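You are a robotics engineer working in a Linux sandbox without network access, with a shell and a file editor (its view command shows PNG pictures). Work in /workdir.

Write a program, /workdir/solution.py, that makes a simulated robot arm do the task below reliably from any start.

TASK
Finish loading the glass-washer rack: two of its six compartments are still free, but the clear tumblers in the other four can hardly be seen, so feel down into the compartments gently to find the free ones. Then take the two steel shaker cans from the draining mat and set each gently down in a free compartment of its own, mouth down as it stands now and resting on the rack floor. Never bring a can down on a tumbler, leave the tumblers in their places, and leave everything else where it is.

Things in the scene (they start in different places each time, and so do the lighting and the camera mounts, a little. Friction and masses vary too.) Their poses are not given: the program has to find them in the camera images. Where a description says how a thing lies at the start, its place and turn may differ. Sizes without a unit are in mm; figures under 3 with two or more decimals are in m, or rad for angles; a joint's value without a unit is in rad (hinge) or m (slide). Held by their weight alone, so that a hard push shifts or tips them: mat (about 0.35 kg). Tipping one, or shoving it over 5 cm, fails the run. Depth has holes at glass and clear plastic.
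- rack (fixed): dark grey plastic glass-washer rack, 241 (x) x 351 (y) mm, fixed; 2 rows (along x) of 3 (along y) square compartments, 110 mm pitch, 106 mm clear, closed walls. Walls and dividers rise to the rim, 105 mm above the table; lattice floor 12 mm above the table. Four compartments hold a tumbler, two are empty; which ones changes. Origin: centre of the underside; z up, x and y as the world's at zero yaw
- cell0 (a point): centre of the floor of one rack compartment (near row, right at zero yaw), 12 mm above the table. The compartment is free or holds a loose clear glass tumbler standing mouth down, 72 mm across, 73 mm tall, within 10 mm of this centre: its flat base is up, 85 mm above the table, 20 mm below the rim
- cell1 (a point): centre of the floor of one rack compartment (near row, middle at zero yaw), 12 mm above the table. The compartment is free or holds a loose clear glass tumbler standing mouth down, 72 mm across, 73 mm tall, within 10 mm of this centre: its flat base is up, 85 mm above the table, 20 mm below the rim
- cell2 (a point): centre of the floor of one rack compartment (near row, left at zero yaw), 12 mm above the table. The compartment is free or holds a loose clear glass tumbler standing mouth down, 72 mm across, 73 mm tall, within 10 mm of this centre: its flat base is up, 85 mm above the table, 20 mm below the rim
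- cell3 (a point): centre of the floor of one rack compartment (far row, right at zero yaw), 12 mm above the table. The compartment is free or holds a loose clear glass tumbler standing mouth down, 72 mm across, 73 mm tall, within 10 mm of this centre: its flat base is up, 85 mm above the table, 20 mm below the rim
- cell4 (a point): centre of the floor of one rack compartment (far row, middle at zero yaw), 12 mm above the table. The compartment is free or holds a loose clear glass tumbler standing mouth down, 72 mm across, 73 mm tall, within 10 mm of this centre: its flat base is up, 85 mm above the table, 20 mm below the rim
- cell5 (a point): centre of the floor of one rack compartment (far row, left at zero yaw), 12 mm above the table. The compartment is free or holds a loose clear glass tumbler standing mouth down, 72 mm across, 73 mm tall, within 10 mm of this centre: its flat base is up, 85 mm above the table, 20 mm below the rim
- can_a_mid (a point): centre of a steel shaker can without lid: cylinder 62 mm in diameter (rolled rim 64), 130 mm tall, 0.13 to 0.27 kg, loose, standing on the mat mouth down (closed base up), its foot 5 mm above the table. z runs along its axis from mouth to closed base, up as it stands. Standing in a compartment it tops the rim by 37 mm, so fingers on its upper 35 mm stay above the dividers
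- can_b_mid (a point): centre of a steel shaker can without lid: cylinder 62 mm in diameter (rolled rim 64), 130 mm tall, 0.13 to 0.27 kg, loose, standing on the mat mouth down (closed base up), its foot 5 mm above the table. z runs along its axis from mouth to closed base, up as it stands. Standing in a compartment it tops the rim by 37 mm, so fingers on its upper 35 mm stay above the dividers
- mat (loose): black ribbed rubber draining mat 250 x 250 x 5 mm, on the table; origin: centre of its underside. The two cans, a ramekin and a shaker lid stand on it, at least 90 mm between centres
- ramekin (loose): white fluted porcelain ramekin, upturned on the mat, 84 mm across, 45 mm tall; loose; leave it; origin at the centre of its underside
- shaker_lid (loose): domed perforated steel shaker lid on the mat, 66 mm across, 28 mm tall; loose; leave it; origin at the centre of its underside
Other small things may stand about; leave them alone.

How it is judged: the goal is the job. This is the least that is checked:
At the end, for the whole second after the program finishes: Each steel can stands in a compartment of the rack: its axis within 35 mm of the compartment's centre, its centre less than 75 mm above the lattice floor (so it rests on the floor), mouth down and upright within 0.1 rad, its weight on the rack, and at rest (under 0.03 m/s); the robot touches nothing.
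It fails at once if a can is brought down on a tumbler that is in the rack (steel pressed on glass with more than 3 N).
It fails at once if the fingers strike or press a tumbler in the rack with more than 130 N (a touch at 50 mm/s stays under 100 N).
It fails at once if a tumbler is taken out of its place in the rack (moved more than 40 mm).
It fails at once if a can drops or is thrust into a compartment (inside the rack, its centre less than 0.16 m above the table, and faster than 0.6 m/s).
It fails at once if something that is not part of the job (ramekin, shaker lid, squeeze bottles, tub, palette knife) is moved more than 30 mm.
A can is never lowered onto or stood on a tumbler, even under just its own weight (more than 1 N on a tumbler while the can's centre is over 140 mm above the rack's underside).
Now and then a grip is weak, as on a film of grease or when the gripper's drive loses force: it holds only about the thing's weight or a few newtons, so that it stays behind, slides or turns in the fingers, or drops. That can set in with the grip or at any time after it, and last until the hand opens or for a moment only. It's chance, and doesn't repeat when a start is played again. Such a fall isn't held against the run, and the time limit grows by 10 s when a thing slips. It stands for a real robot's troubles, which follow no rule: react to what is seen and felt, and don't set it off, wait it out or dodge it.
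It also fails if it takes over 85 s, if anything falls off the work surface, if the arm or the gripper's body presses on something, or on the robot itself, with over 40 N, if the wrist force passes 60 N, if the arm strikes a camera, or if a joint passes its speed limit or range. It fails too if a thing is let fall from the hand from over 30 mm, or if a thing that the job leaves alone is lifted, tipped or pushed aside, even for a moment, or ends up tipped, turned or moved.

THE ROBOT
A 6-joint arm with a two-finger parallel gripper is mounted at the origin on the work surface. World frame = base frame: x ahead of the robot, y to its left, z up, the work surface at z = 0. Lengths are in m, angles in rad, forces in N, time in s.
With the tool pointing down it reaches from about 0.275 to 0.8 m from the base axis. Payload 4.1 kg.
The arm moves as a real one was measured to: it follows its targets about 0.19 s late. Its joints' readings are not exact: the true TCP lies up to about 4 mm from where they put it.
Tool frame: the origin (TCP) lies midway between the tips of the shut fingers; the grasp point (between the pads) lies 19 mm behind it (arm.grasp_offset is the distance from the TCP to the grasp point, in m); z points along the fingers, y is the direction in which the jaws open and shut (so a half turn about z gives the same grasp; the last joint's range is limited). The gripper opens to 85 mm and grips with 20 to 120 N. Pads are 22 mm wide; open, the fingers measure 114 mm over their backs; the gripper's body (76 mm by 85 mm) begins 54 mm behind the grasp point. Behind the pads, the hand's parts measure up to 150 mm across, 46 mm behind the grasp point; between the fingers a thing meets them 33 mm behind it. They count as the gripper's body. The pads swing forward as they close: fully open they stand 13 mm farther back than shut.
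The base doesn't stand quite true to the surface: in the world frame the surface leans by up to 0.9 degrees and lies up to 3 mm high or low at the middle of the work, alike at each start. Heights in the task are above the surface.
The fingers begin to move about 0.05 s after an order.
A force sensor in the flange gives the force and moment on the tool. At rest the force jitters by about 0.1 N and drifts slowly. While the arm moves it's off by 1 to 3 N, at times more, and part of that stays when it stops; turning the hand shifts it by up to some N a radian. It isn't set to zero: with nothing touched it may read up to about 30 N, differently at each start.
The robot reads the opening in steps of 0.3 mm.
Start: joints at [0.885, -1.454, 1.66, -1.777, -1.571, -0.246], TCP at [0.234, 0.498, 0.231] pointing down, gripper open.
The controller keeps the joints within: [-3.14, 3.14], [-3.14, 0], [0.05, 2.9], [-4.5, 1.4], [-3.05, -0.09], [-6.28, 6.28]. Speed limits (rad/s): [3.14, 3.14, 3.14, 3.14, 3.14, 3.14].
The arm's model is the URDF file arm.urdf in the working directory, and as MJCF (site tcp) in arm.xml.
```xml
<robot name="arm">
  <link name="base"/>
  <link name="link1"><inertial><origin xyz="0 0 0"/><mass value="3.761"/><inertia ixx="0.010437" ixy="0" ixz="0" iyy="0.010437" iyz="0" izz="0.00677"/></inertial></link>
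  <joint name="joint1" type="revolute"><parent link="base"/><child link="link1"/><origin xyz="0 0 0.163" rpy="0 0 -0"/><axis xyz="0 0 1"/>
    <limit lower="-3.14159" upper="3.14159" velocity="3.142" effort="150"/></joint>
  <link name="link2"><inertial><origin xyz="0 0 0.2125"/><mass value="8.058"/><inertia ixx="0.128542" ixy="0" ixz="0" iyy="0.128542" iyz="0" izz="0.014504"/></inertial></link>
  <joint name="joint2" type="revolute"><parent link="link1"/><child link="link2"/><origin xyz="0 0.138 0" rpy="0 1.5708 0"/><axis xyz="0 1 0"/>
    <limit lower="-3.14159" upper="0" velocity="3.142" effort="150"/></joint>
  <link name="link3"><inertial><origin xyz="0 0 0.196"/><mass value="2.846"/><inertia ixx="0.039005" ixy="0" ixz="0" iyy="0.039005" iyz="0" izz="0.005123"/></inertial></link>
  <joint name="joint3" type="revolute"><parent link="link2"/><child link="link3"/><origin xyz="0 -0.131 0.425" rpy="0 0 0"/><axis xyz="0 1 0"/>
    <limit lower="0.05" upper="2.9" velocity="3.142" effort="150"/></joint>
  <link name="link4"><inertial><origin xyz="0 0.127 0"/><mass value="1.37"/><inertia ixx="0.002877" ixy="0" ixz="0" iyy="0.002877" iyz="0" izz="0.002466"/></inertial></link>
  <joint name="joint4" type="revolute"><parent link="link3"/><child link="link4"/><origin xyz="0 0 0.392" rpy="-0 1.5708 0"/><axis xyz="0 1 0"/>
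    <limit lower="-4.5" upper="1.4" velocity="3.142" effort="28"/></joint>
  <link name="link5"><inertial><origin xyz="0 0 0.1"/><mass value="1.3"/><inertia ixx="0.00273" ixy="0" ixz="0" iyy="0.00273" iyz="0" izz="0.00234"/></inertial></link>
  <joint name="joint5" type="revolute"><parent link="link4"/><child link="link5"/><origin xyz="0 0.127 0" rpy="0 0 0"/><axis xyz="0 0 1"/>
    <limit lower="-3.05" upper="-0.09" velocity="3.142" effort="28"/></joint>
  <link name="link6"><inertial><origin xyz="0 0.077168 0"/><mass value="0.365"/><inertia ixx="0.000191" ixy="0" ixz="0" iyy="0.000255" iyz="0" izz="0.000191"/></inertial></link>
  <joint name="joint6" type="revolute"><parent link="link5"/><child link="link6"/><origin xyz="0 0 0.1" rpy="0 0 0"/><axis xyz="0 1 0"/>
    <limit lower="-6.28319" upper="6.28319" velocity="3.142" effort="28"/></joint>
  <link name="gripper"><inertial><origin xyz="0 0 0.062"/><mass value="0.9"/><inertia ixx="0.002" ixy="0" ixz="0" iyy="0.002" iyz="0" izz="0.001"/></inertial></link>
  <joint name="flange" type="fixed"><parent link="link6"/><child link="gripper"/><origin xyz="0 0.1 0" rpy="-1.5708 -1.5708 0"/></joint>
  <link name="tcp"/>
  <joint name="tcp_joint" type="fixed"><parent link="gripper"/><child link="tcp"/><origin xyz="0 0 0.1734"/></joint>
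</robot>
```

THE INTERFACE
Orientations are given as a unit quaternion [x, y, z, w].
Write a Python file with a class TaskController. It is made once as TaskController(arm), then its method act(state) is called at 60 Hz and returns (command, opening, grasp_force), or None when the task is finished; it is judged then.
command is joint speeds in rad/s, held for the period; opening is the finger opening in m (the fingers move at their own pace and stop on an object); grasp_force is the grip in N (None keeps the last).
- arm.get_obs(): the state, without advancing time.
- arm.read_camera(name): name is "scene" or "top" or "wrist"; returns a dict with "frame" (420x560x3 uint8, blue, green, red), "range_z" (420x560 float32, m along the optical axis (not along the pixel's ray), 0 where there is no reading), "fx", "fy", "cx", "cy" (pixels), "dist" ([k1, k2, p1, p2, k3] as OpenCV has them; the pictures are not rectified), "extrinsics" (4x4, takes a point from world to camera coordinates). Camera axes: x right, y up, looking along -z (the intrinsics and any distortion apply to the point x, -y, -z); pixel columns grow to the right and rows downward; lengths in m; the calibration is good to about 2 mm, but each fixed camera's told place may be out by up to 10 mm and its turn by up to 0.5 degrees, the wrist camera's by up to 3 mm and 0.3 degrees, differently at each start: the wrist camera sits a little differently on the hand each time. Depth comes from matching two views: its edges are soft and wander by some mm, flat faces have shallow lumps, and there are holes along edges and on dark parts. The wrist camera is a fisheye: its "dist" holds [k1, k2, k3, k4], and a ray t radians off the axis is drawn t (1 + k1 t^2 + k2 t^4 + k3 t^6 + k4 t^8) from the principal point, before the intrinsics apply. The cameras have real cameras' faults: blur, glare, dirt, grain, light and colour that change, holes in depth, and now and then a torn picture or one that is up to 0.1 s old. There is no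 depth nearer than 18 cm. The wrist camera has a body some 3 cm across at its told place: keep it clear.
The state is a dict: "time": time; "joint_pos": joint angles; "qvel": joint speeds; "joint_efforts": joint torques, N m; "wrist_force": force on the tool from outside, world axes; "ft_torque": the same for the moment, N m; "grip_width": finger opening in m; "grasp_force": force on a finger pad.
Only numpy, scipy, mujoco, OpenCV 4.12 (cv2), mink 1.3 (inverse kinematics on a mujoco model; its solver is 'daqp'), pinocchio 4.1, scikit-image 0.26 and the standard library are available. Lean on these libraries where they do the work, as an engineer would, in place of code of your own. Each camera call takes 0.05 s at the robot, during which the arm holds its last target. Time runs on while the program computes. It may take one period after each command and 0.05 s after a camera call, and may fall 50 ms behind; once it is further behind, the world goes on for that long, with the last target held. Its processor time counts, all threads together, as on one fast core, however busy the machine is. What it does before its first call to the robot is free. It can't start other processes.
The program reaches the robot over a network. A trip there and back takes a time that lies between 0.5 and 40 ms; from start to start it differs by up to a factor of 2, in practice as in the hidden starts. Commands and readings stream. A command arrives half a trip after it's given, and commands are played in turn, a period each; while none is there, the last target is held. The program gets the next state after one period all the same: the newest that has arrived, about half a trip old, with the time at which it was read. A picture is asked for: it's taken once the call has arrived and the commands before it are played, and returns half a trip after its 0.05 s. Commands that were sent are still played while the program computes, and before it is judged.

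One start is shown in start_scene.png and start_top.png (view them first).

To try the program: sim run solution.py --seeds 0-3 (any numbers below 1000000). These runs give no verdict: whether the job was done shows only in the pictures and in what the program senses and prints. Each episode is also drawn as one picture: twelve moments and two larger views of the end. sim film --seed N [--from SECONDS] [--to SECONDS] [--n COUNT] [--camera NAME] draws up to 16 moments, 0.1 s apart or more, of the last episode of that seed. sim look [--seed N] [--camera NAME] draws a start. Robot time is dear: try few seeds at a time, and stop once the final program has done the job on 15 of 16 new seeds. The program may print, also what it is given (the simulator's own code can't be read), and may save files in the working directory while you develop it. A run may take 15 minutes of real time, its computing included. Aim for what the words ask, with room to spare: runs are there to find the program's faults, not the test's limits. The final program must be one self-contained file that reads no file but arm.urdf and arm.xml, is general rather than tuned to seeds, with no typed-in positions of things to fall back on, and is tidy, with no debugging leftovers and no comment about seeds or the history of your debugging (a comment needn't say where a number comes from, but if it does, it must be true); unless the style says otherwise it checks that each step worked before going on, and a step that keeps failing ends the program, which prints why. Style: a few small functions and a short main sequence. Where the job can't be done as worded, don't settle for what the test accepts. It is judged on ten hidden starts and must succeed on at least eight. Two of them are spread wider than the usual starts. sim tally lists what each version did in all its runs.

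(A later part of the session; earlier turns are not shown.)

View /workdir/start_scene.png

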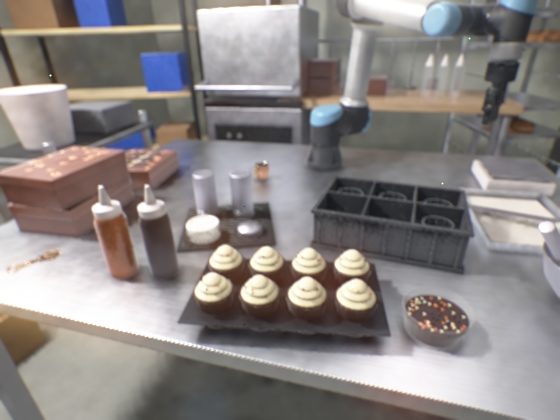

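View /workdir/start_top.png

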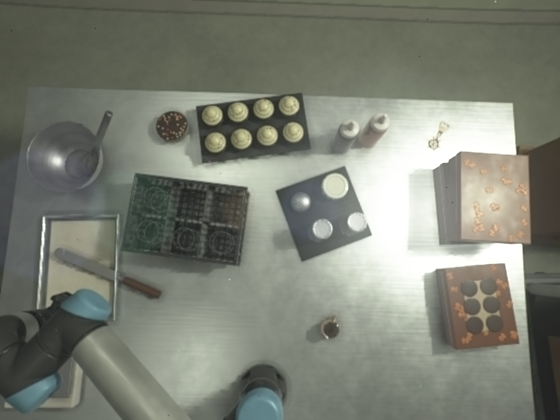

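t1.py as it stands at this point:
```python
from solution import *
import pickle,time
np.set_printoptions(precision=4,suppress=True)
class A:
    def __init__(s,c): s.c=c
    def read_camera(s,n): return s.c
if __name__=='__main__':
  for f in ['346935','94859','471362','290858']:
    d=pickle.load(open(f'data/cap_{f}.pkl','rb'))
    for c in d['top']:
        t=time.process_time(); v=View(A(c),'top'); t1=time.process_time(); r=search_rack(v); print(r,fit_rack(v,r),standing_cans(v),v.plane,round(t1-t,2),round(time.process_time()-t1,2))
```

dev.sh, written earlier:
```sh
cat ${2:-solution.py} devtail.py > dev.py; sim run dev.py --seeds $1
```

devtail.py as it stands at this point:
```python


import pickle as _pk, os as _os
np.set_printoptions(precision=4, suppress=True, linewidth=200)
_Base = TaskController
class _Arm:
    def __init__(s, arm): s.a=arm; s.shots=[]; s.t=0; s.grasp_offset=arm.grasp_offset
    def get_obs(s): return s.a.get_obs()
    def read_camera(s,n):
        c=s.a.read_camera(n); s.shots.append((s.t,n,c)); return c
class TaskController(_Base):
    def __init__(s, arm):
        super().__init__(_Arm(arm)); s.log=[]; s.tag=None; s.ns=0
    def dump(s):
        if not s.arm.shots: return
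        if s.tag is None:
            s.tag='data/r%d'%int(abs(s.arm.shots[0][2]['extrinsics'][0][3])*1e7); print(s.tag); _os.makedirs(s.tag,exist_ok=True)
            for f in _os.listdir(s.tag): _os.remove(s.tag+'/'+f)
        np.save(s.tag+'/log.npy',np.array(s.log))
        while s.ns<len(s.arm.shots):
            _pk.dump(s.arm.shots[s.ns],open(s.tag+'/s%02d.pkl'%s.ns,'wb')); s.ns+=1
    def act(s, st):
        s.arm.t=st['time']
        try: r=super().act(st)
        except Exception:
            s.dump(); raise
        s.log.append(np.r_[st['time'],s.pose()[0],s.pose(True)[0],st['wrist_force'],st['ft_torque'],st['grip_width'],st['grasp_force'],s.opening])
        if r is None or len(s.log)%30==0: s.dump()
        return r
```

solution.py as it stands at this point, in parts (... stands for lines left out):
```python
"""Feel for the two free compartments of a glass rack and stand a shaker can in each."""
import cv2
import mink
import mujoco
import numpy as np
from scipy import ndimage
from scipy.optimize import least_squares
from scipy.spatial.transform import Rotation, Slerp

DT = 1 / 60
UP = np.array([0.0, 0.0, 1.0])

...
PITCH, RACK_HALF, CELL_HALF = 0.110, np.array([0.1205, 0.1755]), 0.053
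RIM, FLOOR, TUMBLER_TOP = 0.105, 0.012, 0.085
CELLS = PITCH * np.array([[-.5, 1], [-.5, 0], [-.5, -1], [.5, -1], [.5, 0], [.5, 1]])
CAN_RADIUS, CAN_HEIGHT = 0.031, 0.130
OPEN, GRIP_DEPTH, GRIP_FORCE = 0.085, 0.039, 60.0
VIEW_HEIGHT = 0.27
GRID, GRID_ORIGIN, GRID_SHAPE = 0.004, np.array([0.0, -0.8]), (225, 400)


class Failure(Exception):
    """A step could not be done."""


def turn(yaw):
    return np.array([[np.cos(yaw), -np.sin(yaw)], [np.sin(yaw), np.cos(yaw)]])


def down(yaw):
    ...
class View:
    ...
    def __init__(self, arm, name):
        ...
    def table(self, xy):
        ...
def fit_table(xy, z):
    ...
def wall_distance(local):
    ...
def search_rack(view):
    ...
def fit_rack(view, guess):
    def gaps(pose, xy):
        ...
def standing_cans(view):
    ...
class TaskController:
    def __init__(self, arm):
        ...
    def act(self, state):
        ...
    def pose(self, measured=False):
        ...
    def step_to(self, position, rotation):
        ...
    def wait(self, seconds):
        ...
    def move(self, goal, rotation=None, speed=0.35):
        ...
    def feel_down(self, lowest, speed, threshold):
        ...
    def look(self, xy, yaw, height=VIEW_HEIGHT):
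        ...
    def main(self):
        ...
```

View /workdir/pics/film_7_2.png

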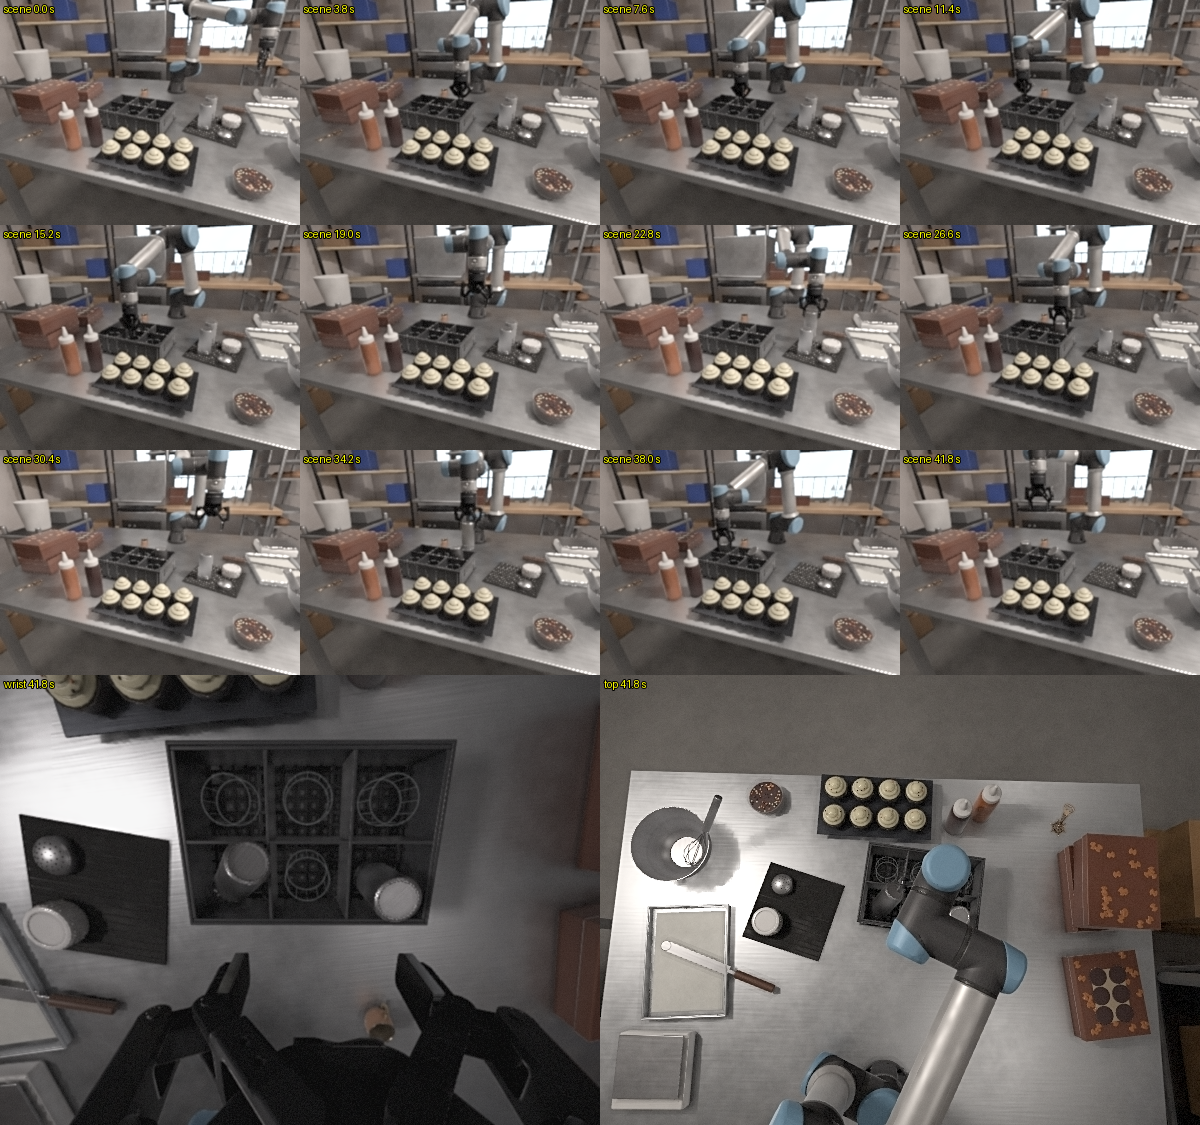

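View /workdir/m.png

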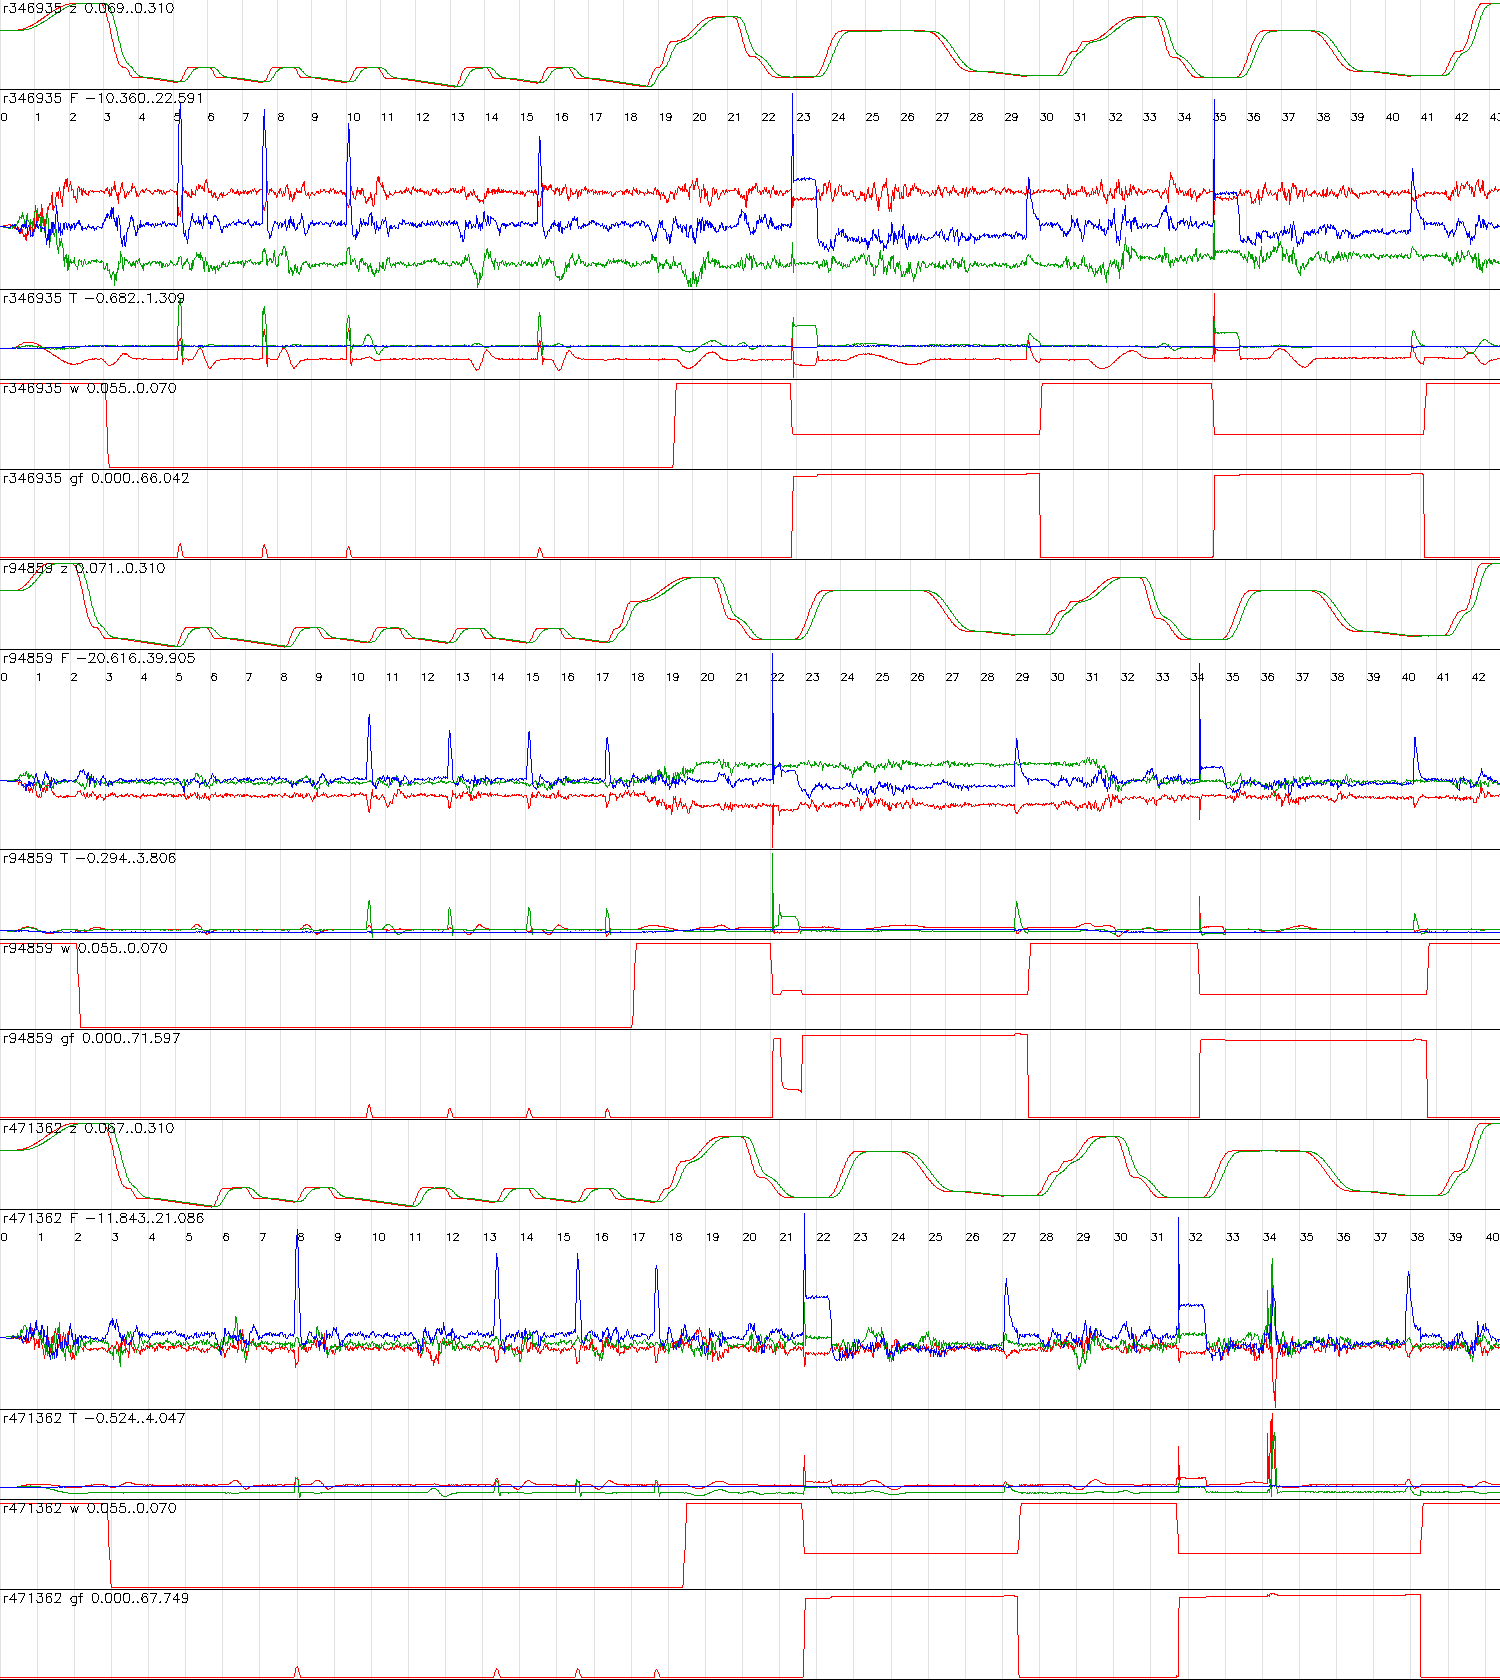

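```bash
cd /workdir; cat > solution.py <<'E'
"""Feel for the two free compartments of a glass rack and stand a shaker can in each.

The top camera finds the rack and the cans, the wrist camera measures them, and the shut
fingers feel for tumblers. A can counts as loaded once it is seen standing in its compartment;
one that slips on the way is looked for and taken again, however it has come to rest.
"""
from collections import namedtuple
from itertools import combinations, product

import cv2
import mink
import mujoco
import numpy as np
from scipy import ndimage
from scipy.optimize import least_squares
from scipy.spatial import cKDTree
from scipy.spatial.transform import Rotation, Slerp

DT = 1 / 60
UP = np.array([0.0, 0.0, 1.0])
TRIES = 4

# Lengths in m; heights are above the table.
PITCH, RACK_HALF = 0.110, np.array([0.1205, 0.1755])
RIM, FLOOR, TUMBLER_TOP, MAT = 0.105, 0.012, 0.085, 0.005
CELLS = PITCH * np.array([[-0.5, 1], [-0.5, 0], [-0.5, -1], [0.5, -1], [0.5, 0], [0.5, 1]])
CAN_RADIUS, CAN_HEIGHT = 0.031, 0.130
OPEN, CLAMP, GRIP_FORCE = 0.085, 0.048, 60.0
TRAVEL_HEIGHT, VIEW_HEIGHT = 0.22, 0.30
CARRY_CLEARANCE = 0.04  # more than a can is able to slide and still be held
GRID, GRID_ORIGIN, GRID_SHAPE = 0.004, np.array([0.0, -0.8]), (240, 400)
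GRID_XY = GRID_ORIGIN + GRID * np.moveaxis(np.indices(GRID_SHAPE), 0, -1)

# The open hand as boxes (centre, half size) in the tool frame, and as points filling them.
HAND_BOXES = [((0, 0.05, -0.035), (0.012, 0.007, 0.025)),  # fingers
              ((0, -0.05, -0.035), (0.012, 0.007, 0.025)),
              ((0, 0, -0.08), (0.018, 0.075, 0.018)),  # knuckles
              ((0, 0, -0.16), (0.04, 0.043, 0.087)),  # body and wrist
              ((0.081, -0.012, -0.143), (0.02, 0.02, 0.02))]  # camera
HAND = np.array([np.add(centre, point) for centre, half in HAND_BOXES
                 for point in product(*(np.linspace(-h, h, 2 + int(h / 0.012)) for h in half))])

Can = namedtuple("Can", "centre axis")  # the axis runs from the mouth to the closed base


class Failure(Exception):
    """A step could not be done."""


# Geometry

def turn(yaw):
    return np.array([[np.cos(yaw), -np.sin(yaw)], [np.sin(yaw), np.cos(yaw)]])


def down(yaw):
    """Tool orientation with the fingers down and the wrist camera towards yaw."""
    return Rotation.from_euler("xz", [np.pi, yaw])


def righting(axis):
    """The shortest rotation that makes the axis point up."""
    return Rotation.align_vectors([UP], [axis])[0]


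def apart(a, b):
    """Horizontal distance."""
    return np.linalg.norm(a[..., :2] - b[..., :2], axis=-1)


def along_and_across(points, can):
    """Cylinder coordinates of points about a can."""
    along = (points - can.centre) @ can.axis
    return along, np.linalg.norm(points - can.centre - np.outer(along, can.axis), axis=1)


# Seeing

class View:
    """One depth picture as world points, their heights above the table and a height map."""

    def __init__(self, arm, camera, shift=(0.0, 0.0)):
        shot = arm.read_camera(camera)
        lens, stride = (cv2.fisheye, 3) if camera == "wrist" else (cv2, 1)
        rows, cols = np.argwhere(shot["range_z"] > 0)[::stride].T
        if len(rows) < 1000:
            raise Failure(f"the {camera} camera gives no depth")
        matrix = np.array([[shot["fx"], 0, shot["cx"]], [0, shot["fy"], shot["cy"]], [0, 0, 1]])
        pixels = np.c_[cols, rows][:, None].astype(float)
        x, y = lens.undistortPoints(pixels, matrix, np.asarray(shot["dist"], float))[:, 0].T
        points = np.c_[x, -y, -np.ones_like(x)] * shot["range_z"][rows, cols, None]
        pose = np.linalg.inv(shot["extrinsics"])
        points = points @ pose[:3, :3].T + pose[:3, 3] + np.r_[shift, 0]
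        index = np.round((points[:, :2] - GRID_ORIGIN) / GRID).astype(int)
        keep = np.all((index >= 0) & (index < GRID_SHAPE), axis=1) & (points[:, 2] < 0.25)
        self.points, self.index = points[keep], tuple(index[keep].T)
        self.plane = fit_table(self.points[::7])
        self.height = self.points[:, 2] - self.table(self.points)
        self.map = np.zeros(GRID_SHAPE)
        np.maximum.at(self.map, self.index, self.height)

    def table(self, place):
        """The table's z under a place."""
        return place[..., :2] @ self.plane[:2] + self.plane[2]

    def clumps(self, chosen):
        """Split the chosen points into connected groups, as indices; specks are left out."""
        chosen = np.flatnonzero(chosen)
        index = self.index[0][chosen], self.index[1][chosen]
        mask = np.zeros(GRID_SHAPE, bool)
        mask[index] = True
        block = np.ones((3, 3))
        labels, count = ndimage.label(ndimage.binary_opening(ndimage.binary_closing(mask, block), block))
        areas = GRID ** 2 * np.bincount(labels.ravel())
        return [chosen[labels[index] == i] for i in range(1, count + 1) if areas[i] > 0.0012]


def fit_table(points):
    """The plane z = a x + b y + c that the low points gather on."""
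    terms, plane = np.c_[points[:, :2], np.ones(len(points))], np.zeros(3)
    for band in (0.035, 0.015, 0.008, 0.005, 0.003, 0.003):
        near = np.abs(points[:, 2] - terms @ plane) < band
        plane = np.linalg.lstsq(terms[near], points[near, 2], rcond=None)[0]
    return plane


def wall_distance(pose, xy):
    """Distance from each xy to the middle of the nearest wall of a rack at (x, y, yaw)."""
    x, y = np.abs((xy - pose[:2]) @ turn(pose[2])).T
    wall_x, wall_y = RACK_HALF - 0.006
    long = np.hypot(np.minimum(x, np.abs(x - wall_x)), np.maximum(y - wall_y, 0))
    short = np.hypot(np.minimum(np.abs(y - PITCH / 2), np.abs(y - wall_y)), np.maximum(x - wall_x, 0))
    return np.minimum(long, short)


def search_rack(view):
    """Match the pattern of the walls to the height map; (x, y, yaw), or None."""
    rim = (np.abs(view.map - RIM + 0.01) < 0.025).astype(np.float32)
    size = 117
    offsets = GRID * (np.indices((size, size)).reshape(2, -1).T - size // 2)
    matches = []
    for yaw in np.radians(np.arange(-90, 90, 3)):
        gap = wall_distance(np.array([0, 0, yaw]), offsets).reshape(size, size)
        wall, clear = gap < 0.008, (gap > 0.016) & (gap < 0.04)
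        score = cv2.filter2D(rim, -1, wall / wall.sum() - clear / clear.sum(), borderType=cv2.BORDER_CONSTANT)
        peak = np.unravel_index(score.argmax(), GRID_SHAPE)
        matches.append((score[peak], *GRID_XY[peak], yaw))
    score, *pose = max(matches)
    return fit_rack(view, np.array(pose)) if score > 0.35 else None


def fit_rack(view, guess):
    """Refine the rack's (x, y, yaw) on the points of its rim; None if they do not fit."""
    xy = view.points[np.abs(view.height - RIM) < 0.012, :2]
    xy = xy[wall_distance(guess, xy) < 0.035]
    if len(xy) < 300:
        return None
    fit = least_squares(wall_distance, guess, args=(xy,), loss="soft_l1", f_scale=0.005)
    return fit.x if np.median(fit.fun) < 0.006 else None


def top_face(points):
    """The centre of a level patch, and how far its size is from that of a can's base."""
    outline = cv2.convexHull((1000 * points[:, :2]).astype(np.float32))
    moments = cv2.moments(outline)
    xy = np.array([moments["m10"], moments["m01"]]) / max(moments["m00"], 1) / 1000
    misfit = np.abs(np.array(cv2.minAreaRect(outline)[1]) / 1000 - 2 * CAN_RADIUS).max()
    return np.r_[xy, np.median(points[:, 2])], misfit


def search_cans(view):
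    """The two most can-like tops that are close enough to share the mat, or None."""
    tops = []
    for clump in view.clumps(view.height > MAT + CAN_HEIGHT - 0.015):
        centre, misfit = top_face(view.points[clump])
        misfit += np.abs(np.percentile(view.height[clump], [50, 95]) - MAT - CAN_HEIGHT).max()
        if misfit < 0.03:
            tops.append((centre, misfit))
    pairs = [(m + n, [a, b]) for (a, m), (b, n) in combinations(tops, 2) if apart(a, b) < 0.3]
    return min(pairs, key=lambda pair: pair[0])[1] if pairs else None


def fit_can(points):
    """Fit a can's surface to points; None if they are no can. The axis points to the upper end."""
    def unpack(x):
        return Can(x[:3], np.array([np.sin(x[3]) * np.cos(x[4]), np.sin(x[3]) * np.sin(x[4]), np.cos(x[3])]))

    def gaps(x):
        along, across = along_and_across(sample, unpack(x))
        return np.maximum(np.abs(along) - CAN_HEIGHT / 2, across - CAN_RADIUS)

    sample, top = points[::len(points) // 400 + 1], np.percentile(points[:, 2], 90)
    length = np.linalg.eigh(np.cov(sample[:, :2].T))[1][:, 1]
    guesses = [np.r_[sample[:, :2].mean(0), top - CAN_RADIUS * (1 + np.cos(tilt)), tilt, np.arctan2(*length[::-1])]
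               for tilt in (0.05, 0.7, -0.7, np.pi / 2)]
    fit = min((least_squares(gaps, guess, loss="cauchy", f_scale=0.002, x_scale=[1, 1, 1, 20, 20], max_nfev=40)
               for guess in guesses), key=lambda fit: fit.cost)
    if np.median(np.abs(fit.fun)) > 0.003:
        return None
    centre, axis = unpack(fit.x)
    if abs(axis[2]) < np.cos(0.15):
        return Can(centre, axis * np.copysign(1, axis[2]))
    base, misfit = top_face(points[points[:, 2] > top - 0.012])
    return Can(base - CAN_HEIGHT / 2 * UP, UP) if misfit < 0.015 else None


def shows_base(view, can):
    """Whether the end that the can's axis points to is seen to be closed."""
    along, across = along_and_across(view.points, can)
    return np.sum((np.abs(along - CAN_HEIGHT / 2) < 0.008) & (across < 0.6 * CAN_RADIUS)) > 25


class Scene:
    """A height map of everything but the can in work: for spotting that can and keeping clear."""

    def __init__(self, heights, table):
        self.heights, self.table = heights, table

    def remove_can(self, place):
        self.heights[apart(GRID_XY, place) < CAN_RADIUS + 0.016] = MAT

    def add_can(self, can):
        self.heights[apart(GRID_XY, can.centre) < CAN_RADIUS + GRID] = FLOOR + CAN_HEIGHT

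    def newcomers(self, view, place):
        """The points of each thing in view that is not on the map, nearest to a place first."""
        known = ndimage.maximum_filter(self.heights, 5)[view.index]
        things = [view.points[clump] for clump in view.clumps(view.height > known + 0.012)]
        return sorted(things, key=lambda points: apart(points.mean(0), place))

    def find_can(self, view, place):
        return next(filter(None, map(fit_can, self.newcomers(view, place))), None)

    def highest_between(self, a, b):
        """The top z of what a can passes over on the straight way from a to b."""
        way = cKDTree(np.linspace(a[:2], b[:2], 60))
        passed = np.isfinite(way.query(GRID_XY, distance_upper_bound=CAN_RADIUS + 0.018)[0])
        return (np.maximum(self.heights, RIM) + self.table(GRID_XY))[passed].max()

    def roomiest(self, poses, usual):
        """The reachable tool pose that leaves the hand most room for least turn from the usual."""
        near = apart(GRID_XY, poses[0][0]) < 0.3
        surface = cKDTree(np.c_[GRID_XY[near], self.heights[near] + self.table(GRID_XY[near])])
        rated = []
        for position, rotation in poses:
            pointing = rotation.apply(UP)
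            wrist = position - 0.273 * pointing
            if pointing[2] < -0.65 and 0.27 < np.hypot(*wrist[:2]) < 0.8:
                room = surface.query(position + rotation.apply(HAND), distance_upper_bound=0.03)[0].min()
                merit = min(room, 0.03) - 0.005 * (rotation * usual.inv()).magnitude()
                if room > 0.003:
                    rated.append((merit, position, rotation))
        if not rated:
            raise Failure("the hand has no room or reach at the can")
        return max(rated, key=lambda entry: entry[0])[1:]


def grasps(can):
    """Tool poses that hold a can by its closed end: end on, or also slanting if it has tipped."""
    hold, frame = can.centre + (CAN_HEIGHT / 2 - 0.015) * can.axis, righting(can.axis).inv()
    slants = [0] if can.axis[2] > 0.8 else np.radians([0, 30, -30, 45, -45, 60, -60])
    poses = []
    for slant, yaw in product(slants, np.radians(np.arange(-180, 180, 15))):
        rotation = frame * down(yaw) * Rotation.from_euler("y", slant)
        towards_palm = 0.015 * np.cos(slant) + CAN_RADIUS * abs(np.sin(slant))
        poses.append((hold + min(0.024, 0.046 - towards_palm) * rotation.apply(UP), rotation))
    return poses


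def placements(can, grasp, cell):
    """Tool poses that stand a can, held with this grasp, in the middle of a compartment."""
    position, rotation = grasp
    centre = cell + (FLOOR + CAN_HEIGHT / 2) * UP
    turns = [Rotation.from_euler("z", yaw, degrees=True) * righting(can.axis) for yaw in range(-180, 180, 15)]
    return [(centre + each.apply(position - can.centre), each * rotation) for each in turns]


def stands_in(can, cell):
    too_high = can.centre[2] - cell[2] - FLOOR - CAN_HEIGHT / 2
    return can.axis[2] > np.cos(0.1) and apart(can.centre, cell) < 0.033 and abs(too_high) < 0.009


# Moving

class Robot:
    """Motions of the arm and hand, as generators that yield joint speeds."""

    def __init__(self, arm):
        model = mujoco.MjModel.from_xml_path("arm.xml")
        self.target, self.actual = mink.Configuration(model), mink.Configuration(model)
        self.task = mink.FrameTask("tcp", "site", position_cost=1.0, orientation_cost=0.5)
        self.limits = [mink.ConfigurationLimit(model),
                       mink.VelocityLimit(model, {f"joint{i}": 2.4 for i in range(1, 7)})]
        self.state, self.opening = arm.get_obs(), OPEN
        self.target.update(self.state["joint_pos"])

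    def pose(self):
        """The commanded tool pose."""
        frame = self.target.get_transform_frame_to_world("tcp", "site")
        return frame.translation().copy(), Rotation.from_matrix(frame.rotation().as_matrix())

    def measured_position(self):
        self.actual.update(self.state["joint_pos"])
        return self.actual.get_transform_frame_to_world("tcp", "site").translation().copy()

    def lost(self):
        """Whether the fingers, told to hold a can, have closed past its width."""
        return self.opening == CLAMP and self.state["grip_width"] < 2 * CAN_RADIUS - 0.008

    def weak(self):
        return self.lost() or self.state["grasp_force"] < 0.6 * GRIP_FORCE

    def step(self, position, rotation):
        orientation = mink.SO3.from_matrix(rotation.as_matrix())
        self.task.set_target(mink.SE3.from_rotation_and_translation(orientation, position))
        speeds = mink.solve_ik(self.target, [self.task], DT, "daqp", damping=1e-6, limits=self.limits)
        self.target.integrate_inplace(speeds, DT)
        return speeds

    def wait(self, seconds):
        for _ in range(round(seconds / DT)):
            yield np.zeros(6)

    def move(self, goal, rotation=None, speed=0.3, until=lambda: False):
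        """Move smoothly along a straight line, at no more than the given mean speed."""
        start, now = self.pose()
        rotation = now if rotation is None else rotation
        distance, angle = np.linalg.norm(goal - start), (rotation * now.inv()).magnitude()
        seconds = max(distance / speed, 1.7 * distance ** 0.5, angle / 0.9, 0.7 * angle ** 0.5, DT)
        turning = Slerp([0, 1], Rotation.concatenate([now, rotation]))
        for t in np.minimum(np.arange(DT, seconds + 1, DT) / seconds, 1):
            share = min(1.0, t ** 3 * (10 - 15 * t + 6 * t * t))
            yield self.step(start + share * (goal - start), turning(share))
            position, now = self.pose()
            arrived = np.linalg.norm(position - goal) < 0.001 and (rotation * now.inv()).magnitude() < 0.01
            if until() or (t == 1 and arrived):
                return
        raise Failure(f"the arm cannot reach {goal.round(3)}")

    def rise(self, z, **options):
        position = self.pose()[0]
        yield from self.move(np.r_[position[:2], max(z, position[2])], **options)

    def feel(self, goal, speed):
        """Creep towards the goal. True if stopped early, by a touch or by losing the can."""
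        yield from self.wait(0.25)
        start, rotation = self.pose()
        distance = np.linalg.norm(goal - start)
        direction, resistance = (goal - start) / distance, []
        for travel in speed * np.arange(DT, distance / speed + 0.25, DT):
            resistance.append(-direction @ self.state["wrist_force"])
            if resistance[-1] - np.median(resistance[-60:]) > 2.5 + 80 * speed or self.lost():
                yield self.step(self.measured_position(), rotation)
                return True
            yield self.step(start + min(travel, distance) * direction, rotation)
        return False

    def set_fingers(self, opening):
        """Open or close slowly, so as not to knock the can."""
        for self.opening in np.linspace(self.state["grip_width"], opening, 36):
            yield np.zeros(6)
        yield from self.wait(0.2)

    def set_down(self, seat):
        """Lower the can until it is felt to stand, allowing for its having slid, and let go."""
        if self.pose()[0][2] > seat[2] + CARRY_CLEARANCE:
            yield from self.move(seat + CARRY_CLEARANCE * UP, speed=0.09, until=self.lost)
        if self.pose()[0][2] > seat[2] + 0.01 and (yield from self.feel(seat + 0.007 * UP, 0.025)):
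            yield from self.move(self.pose()[0] + 0.003 * UP)
        yield from self.feel(seat - 0.007 * UP, 0.008)
        yield from self.wait(0.2)
        yield from self.let_go()

    def let_go(self):
        yield from self.set_fingers(OPEN)
        if self.state["grip_width"] < OPEN - 0.01:
            raise Failure("the hand does not open")
        position, rotation = self.pose()
        yield from self.move(position - 0.05 * rotation.apply(UP), speed=0.1)


# The job

class TaskController:
    def __init__(self, arm):
        self.arm, self.robot = arm, Robot(arm)
        self.aside = self.robot.pose()  # where the arm is out of the top camera's way
        self.shift = np.zeros(2)  # brings the top camera's points onto the wrist camera's
        self.scene = None
        self.steps = self.main()

    def act(self, state):
        self.robot.state = state
        try:
            return next(self.steps), self.robot.opening, GRIP_FORCE
        except StopIteration:
            print("Done: both cans stand in the rack.")
        except Failure as failure:
            print(f"Stopped: {failure}.")
        return None

    def main(self):
        rack, places = yield from self.survey()
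        cells = yield from self.find_free_cells(rack)
        # Nearer can to the farther compartment first, so that one seldom passes over the other.
        places.sort(key=lambda place: apart(place, rack))
        cells.sort(key=lambda cell: -apart(cell, places[1]))

        self.scene.remove_can(places[0])
        first, first_cell = yield from self.load(places[0], cells)
        self.scene.add_can(first)
        self.scene.remove_can(places[1])
        second, _ = yield from self.load(places[1], [cell for cell in cells if cell is not first_cell])
        self.scene.add_can(second)
        self.scene.remove_can(first.centre)
        yield from self.load(first.centre, [first_cell])  # in case the second has upset it

    def survey(self):
        """Map the table; returns the rack's (x, y, yaw) and the places of the cans."""
        for _ in range(TRIES):
            top = yield from self.overview()
            rough, places = search_rack(top), search_cans(top)
            if rough is not None and places:
                break
            swing = Rotation.from_euler("z", 0.15)
            self.aside = swing.apply(self.aside[0]), swing * self.aside[1]
        else:
            raise Failure("the rack and two cans are not to be seen")
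        for _ in range(TRIES):
            view = yield from self.look(rough, rough[2])
            rack = fit_rack(view, rough)
            if rack is not None:
                self.shift = (rack - rough)[:2]
                heights = np.maximum(ndimage.shift(top.map, self.shift / GRID, order=0),
                                     RIM * (wall_distance(rack, GRID_XY).T < GRID))
                self.scene = Scene(heights, view.table)
                return rack, [place[:2] + self.shift for place in places]
        raise Failure("the wrist camera cannot make out the rack")

    def overview(self):
        yield from self.robot.rise(TRAVEL_HEIGHT)
        yield from self.robot.move(np.r_[self.aside[0][:2], self.robot.pose()[0][2]], self.aside[1])
        return View(self.arm, "top", self.shift)

    def look(self, place, yaw=0.0):
        """Bring the wrist camera over a place, as far as the arm reaches, and take a view."""
        xy = place[:2] - turn(yaw) @ [0.045, 0]
        xy *= np.clip(np.hypot(*xy), 0.3, 0.74) / np.hypot(*xy)
        yield from self.robot.rise(TRAVEL_HEIGHT)
        yield from self.robot.move(np.r_[xy, VIEW_HEIGHT], down(yaw))
        yield from self.robot.wait(0.45)
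        return View(self.arm, "wrist")

    def find_free_cells(self, rack):
        """Feel into one compartment after another until two have proved empty."""
        centres = [np.r_[xy, self.scene.table(xy)] for xy in rack[:2] + CELLS @ turn(rack[2]).T]
        self.robot.opening, free = 0.0, []
        for cell in 2 * centres:  # a second round, should a jolt have been taken for a tumbler
            if not any(cell is known for known in free) and (yield from self.is_free(cell, rack[2])):
                free.append(cell)
            if len(free) == 2:
                self.robot.opening = OPEN
                return free
        raise Failure("fewer than two compartments feel empty")

    def is_free(self, cell, yaw):
        """Whether the shut fingers get well below the height of a tumbler's base untouched."""
        above = cell + (RIM + 0.02) * UP
        yield from self.robot.move(above, down(yaw))
        yield from self.robot.move(cell + (TUMBLER_TOP + 0.01) * UP, speed=0.07)
        if self.robot.state["grip_width"] > 0.005:
            raise Failure("the fingers do not shut")
        touched = yield from self.robot.feel(cell + (TUMBLER_TOP - 0.014) * UP, 0.012)
        yield from self.robot.move(above)
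        return not touched

    def load(self, place, cells):
        """Work on the can near a place until it is seen standing in one of the cells."""
        for tries_left in range(TRIES, -1, -1):
            can = yield from self.locate(place)
            cell = next((cell for cell in cells if apart(can.centre, cell) < PITCH / 2), cells[0])
            if stands_in(can, cell):
                return can, cell
            if tries_left:
                yield from self.transfer(can, cell)
                place = self.robot.pose()[0]
        raise Failure(f"a can is not standing in the rack after {TRIES} tries")

    def locate(self, place):
        """Measure the can near a place; if it is not there, find it with the top camera."""
        for _ in range(TRIES + 1):
            view = yield from self.look(place)
            can = self.scene.find_can(view, place) or self.scene.find_can(View(self.arm, "wrist"), place)
            if can is None:
                things = self.scene.newcomers((yield from self.overview()), place)
                place = max(things, key=len).mean(0) if things else place
            elif apart(can.centre, place) > 0.05:
                place = can.centre
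            elif can.axis[2] > 0.8:
                if shows_base(view, can):
                    return can
            else:
                view = yield from self.look(can.centre + 0.2 * can.axis)
                return can if shows_base(view, can) else Can(can.centre, -can.axis)
        raise Failure("a can is nowhere to be seen, or has turned mouth up")

    def transfer(self, can, cell):
        """One try at taking the can to the cell. It ends with the hand open and clear."""
        robot = self.robot
        position, rotation = self.scene.roomiest(grasps(can), down(0))
        seat, upright = self.scene.roomiest(placements(can, (position, rotation), cell), rotation)
        hang = seat[2] - cell[2] - FLOOR
        carry = self.scene.highest_between(can.centre, cell) + CARRY_CLEARANCE + hang

        if not (yield from self.grip(position, rotation)):
            print("No firm grip on the can; trying again.")
            yield from robot.let_go()
            return
        yield from robot.rise(max(carry, position[2] + CARRY_CLEARANCE), speed=0.13, until=robot.weak)
        if robot.weak():
            print("The grip has gone weak; the can stays here for another try.")
            seat = position
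        else:
            yield from robot.move(np.r_[seat[:2], robot.pose()[0][2]], upright, speed=0.22, until=robot.lost)
        if robot.lost():
            print("The can has slipped out; looking for it.")
            yield from robot.rise(VIEW_HEIGHT)
            robot.opening = OPEN
        else:
            yield from robot.set_down(seat)

    def grip(self, position, rotation):
        """Slide the open fingers over the can and close them; True if the grip is firm."""
        before = position - 0.055 * rotation.apply(UP)
        yield from self.robot.move(np.r_[before[:2], max(before[2], TRAVEL_HEIGHT)], rotation)
        yield from self.robot.move(before)
        if (yield from self.robot.feel(position, 0.05)):
            return False
        yield from self.robot.set_fingers(CLAMP)
        return not self.robot.weak()
E
cat >> devtail.py <<'E'
def _trace(cls,name):
    f=getattr(cls,name)
    def g(s,*a,**k):
        r=yield from f(s,*a,**k)
        rb=getattr(s,'robot',s)
        if name!='feel' or (r and rb.opening>0): print('%5.1f'%rb.state['time'],name,r, '%.1f'%(1000*(rb.pose()[0][2]-a[0][2])) if name=='feel' else '', a[1] if name=='feel' else '')
        return r
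    setattr(cls,name,g)
for _n in ('survey','find_free_cells','locate'): _trace(_Base,_n)
_trace(Robot,'feel')
E
sed -i 's/s.pose()\[0\],s.pose(True)\[0\]/s.robot.pose()[0],s.robot.measured_position()/; s/,s.opening\])/,s.robot.opening])/' devtail.py
cat > t2.py <<'E'
from t1 import *
import glob,sys
for tag in sys.argv[1:]:
    S=[pickle.load(open(f,'rb')) for f in sorted(glob.glob(f'data/{tag}/s*.pkl'))]
    top=View(A(S[0][2]),'top'); rough=search_rack(top); pl=search_cans(top)
    v=View(A(S[1][2]),'wrist'); rack=fit_rack(v,rough); sh=(rack-rough)[:2]
    sc=Scene(np.maximum(ndimage.shift(top.map,sh/GRID,order=0),RIM*(wall_distance(rack,GRID_XY).T<GRID)),v.table)
    print(tag,[p[:2]+sh for p in pl])
    for p in pl: sc.remove_can(p[:2]+sh)
    for t,n,c in S[2:]:
        v=View(A(c),n,sh if n=='top' else (0,0))
        for P in sc.newcomers(v,rack):
            t0=time.process_time(); can=fit_can(P); t1=time.process_time()
            print(' ',t,n,len(P),P.mean(0),can,can and shows_base(v,can),round(t1-t0,3))
E
python t2.py r346935 r94859 r471362
```

```text
r346935 [array([0.3732, 0.24  ]), array([0.5343, 0.2082])]
  21.1167 wrist 1570 [0.3716 0.2418 0.1344] Can(centre=array([0.3707, 0.242 , 0.0714]), axis=array([0., 0., 1.])) True 0.033
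  33.2833 wrist 1538 [0.5338 0.21   0.1332] Can(centre=array([0.5327, 0.2102, 0.0696]), axis=array([0., 0., 1.])) True 0.034
  43.3083 wrist 1456 [ 0.5742 -0.1032  0.1278] Can(centre=array([ 0.577 , -0.0974,  0.0743]), axis=array([0., 0., 1.])) True 0.035
  43.3083 wrist 1507 [ 0.5428 -0.307   0.125 ] Can(centre=array([ 0.5433, -0.3161,  0.0737]), axis=array([0., 0., 1.])) True 0.043
r94859 [array([ 0.5607, -0.2118]), array([ 0.6032, -0.3783])]
  20.2583 wrist 1633 [ 0.5673 -0.2237  0.1072] Can(centre=array([ 0.5648, -0.2129,  0.066 ]), axis=array([0., 0., 1.])) True 0.053
  20.2583 wrist 1583 [ 0.605  -0.3791  0.1294] Can(centre=array([ 0.6042, -0.3779,  0.0653]), axis=array([0., 0., 1.])) True 0.055
  32.4583 wrist 1549 [ 0.5609 -0.2127  0.1305] Can(centre=array([ 0.5601, -0.2132,  0.0659]), axis=array([0., 0., 1.])) True 0.059
  42.825 wrist 1375 [0.4648 0.166  0.132 ] Can(centre=array([0.4588, 0.1647, 0.0757]), axis=array([0., 0., 1.])) True 0.046
  42.825 wrist 1395 [0.45   0.2681 0.1282] Can(centre=array([0.4445, 0.2729, 0.0756]), axis=array([0., 0., 1.])) True 0.042
r471362 [array([0.4416, 0.2465]), array([0.5391, 0.2307])]
  19.9 wrist 1466 [0.5354 0.2323 0.1296] Can(centre=array([0.537 , 0.2322, 0.0675]), axis=array([0., 0., 1.])) True 0.038
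  19.9 wrist 1534 [0.4426 0.2495 0.1315] Can(centre=array([0.441 , 0.2504, 0.0684]), axis=array([0., 0., 1.])) True 0.052
  29.9667 wrist 1388 [0.5363 0.0218 0.1199] Can(centre=array([0.532 , 0.0098, 0.0755]), axis=array([0., 0., 1.])) True 0.041
  29.9667 wrist 1429 [0.5412 0.2315 0.1302] Can(centre=array([0.5395, 0.2316, 0.0673]), axis=array([0., 0., 1.])) True 0.05
  40.4 wrist 1314 [ 0.5482 -0.0117  0.1219] Can(centre=array([0.5354, 0.0034, 0.0781]), axis=array([ 0.413 , -0.459 ,  0.7866])) True 0.031
  40.4 wrist 1437 [ 0.4971 -0.2017  0.1208] Can(centre=array([ 0.489 , -0.2096,  0.0738]), axis=array([0., 0., 1.])) True 0.042
```

```bash
cd /workdir; sed -i 's/\[0\] if can.axis\[2\] > 0.8 /[0] if can.axis[2] > 0.95 /; s/elif can.axis\[2\] > 0.8:/elif can.axis[2] > 0.7:/' solution.py; sh dev.sh 2-5
```

```text
seed 2: ran (47.77 s, 0.28 s of it while the program computed)
  peaks (forces smoothed over 0.04 s; joint_speed as a share of its limit): {'wrist_N': 12.03, 'joint_speed': 0.4}
  printed:
    data/r471362
      3.1 survey (array([ 0.5735, -0.106 , -0.129 ]), [array([0.4414, 0.2478]), array([0.5401, 0.2305])])  
     13.7 find_free_cells [array([ 0.5331,  0.0102, -0.0031]), array([ 0.5048, -0.208 , -0.0019])]  
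     16.2 locate Can(centre=array([0.5394, 0.2316, 0.0672]), axis=array([0., 0., 1.]))  
     27.2 feel True 4.9 0.008
     30.1 locate Can(centre=array([ 0.5034, -0.2094,  0.0724]), axis=array([0., 0., 1.]))  
     32.2 locate Can(centre=array([0.441 , 0.2492, 0.0681]), axis=array([0., 0., 1.]))  
     42.1 feel True 6.9 0.008
     45.1 locate Can(centre=array([0.5321, 0.0077, 0.0731]), axis=array([0., 0., 1.]))  
     46.4 locate Can(centre=array([ 0.5033, -0.2096,  0.0725]), axis=array([0., 0., 1.]))  
    Done: both cans stand in the rack.
seed 3: ran (48.76 s, 0.43 s of it while the program computed)
  peaks (forces smoothed over 0.04 s; joint_speed as a share of its limit): {'wrist_N': 12.57, 'joint_speed': 0.42}
  printed:
    data/r290858
      2.1 survey (array([0.5032, 0.2723, 0.0185]), [array([ 0.4593, -0.1003]), array([ 0.5579, -0.0265])])  
     15.8 find_free_cells [array([0.4482, 0.2713, 0.0033]), array([0.5603, 0.1633, 0.0016])]  
     17.6 locate Can(centre=array([ 0.5554, -0.0273,  0.0678]), axis=array([0., 0., 1.]))  
     28.2 feel True 4.3 0.008
     31.1 locate Can(centre=array([0.449 , 0.2707, 0.0772]), axis=array([0., 0., 1.]))  
     32.9 locate Can(centre=array([ 0.4565, -0.1024,  0.0683]), axis=array([0., 0., 1.]))  
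     43.3 feel True 4.3 0.008
     46.2 locate Can(centre=array([0.5607, 0.1626, 0.0755]), axis=array([0., 0., 1.]))  
     47.4 locate Can(centre=array([0.449 , 0.2706, 0.0772]), axis=array([0., 0., 1.]))  
    Done: both cans stand in the rack.
seed 4: ran (54.89 s, 0.38 s of it while the program computed)
  peaks (forces smoothed over 0.04 s; joint_speed as a share of its limit): {'wrist_N': 12.45, 'joint_speed': 0.51}
  printed:
    data/r239723
      3.6 survey (array([ 0.4807, -0.3116, -0.1295]), [array([0.4219, 0.3188]), array([0.4747, 0.2283])])  
     18.9 find_free_cells [array([ 0.4404, -0.1954, -0.0034]), array([ 0.5353, -0.3187, -0.0054])]  
     21.8 locate Can(centre=array([0.4715, 0.2277, 0.0666]), axis=array([0., 0., 1.]))  
     32.6 feel True 11.2 0.008
     35.5 locate Can(centre=array([ 0.5333, -0.3195,  0.0704]), axis=array([0., 0., 1.]))  
     38.2 locate Can(centre=array([0.4191, 0.3171, 0.0676]), axis=array([0., 0., 1.]))  
     49.4 feel True 6.2 0.008
     52.3 locate Can(centre=array([ 0.4384, -0.1967,  0.0719]), axis=array([0., 0., 1.]))  
     53.5 locate Can(centre=array([ 0.5329, -0.32  ,  0.0703]), axis=array([0., 0., 1.]))  
    Done: both cans stand in the rack.
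seed 5: ran (62.33 s, 0.36 s of it while the program computed)
  peaks (forces smoothed over 0.04 s; joint_speed as a share of its limit): {'wrist_N': 14.31, 'joint_speed': 0.35}
  printed:
    data/r275237
      2.2 survey (array([ 0.5173,  0.1794, -0.0726]), [array([ 0.5474, -0.1816]), array([ 0.659 , -0.2894])])  
     20.6 find_free_cells [array([ 0.5721,  0.1754, -0.0015]), array([ 0.5801,  0.2851, -0.002 ])]  
     23.2 locate Can(centre=array([ 0.5479, -0.1805,  0.0653]), axis=array([0., 0., 1.]))  
     34.2 feel True 6.3 0.008
     37.1 locate Can(centre=array([0.581, 0.283, 0.074]), axis=array([0., 0., 1.]))  
     39.6 locate Can(centre=array([ 0.6608, -0.289 ,  0.0637]), axis=array([0., 0., 1.]))  
    No firm grip on the can; trying again.
     45.8 locate Can(centre=array([ 0.661 , -0.2923,  0.0637]), axis=array([0., 0., 1.]))  
     57.0 feel True 5.5 0.008
     59.9 locate Can(centre=array([0.5729, 0.1738, 0.0736]), axis=array([0., 0., 1.]))  
     61.0 locate Can(centre=array([0.5806, 0.2831, 0.0741]), axis=array([0., 0., 1.]))  
    Done: both cans stand in the rack.
seed 2 drawn, picture: /workdir/pics/film_11_2.png
seed 3 drawn, picture: /workdir/pics/film_11_3.png
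seed 4 drawn, picture: /workdir/pics/film_11_4.png
seed 5 drawn, picture: /workdir/pics/film_11_5.png
4 run
```

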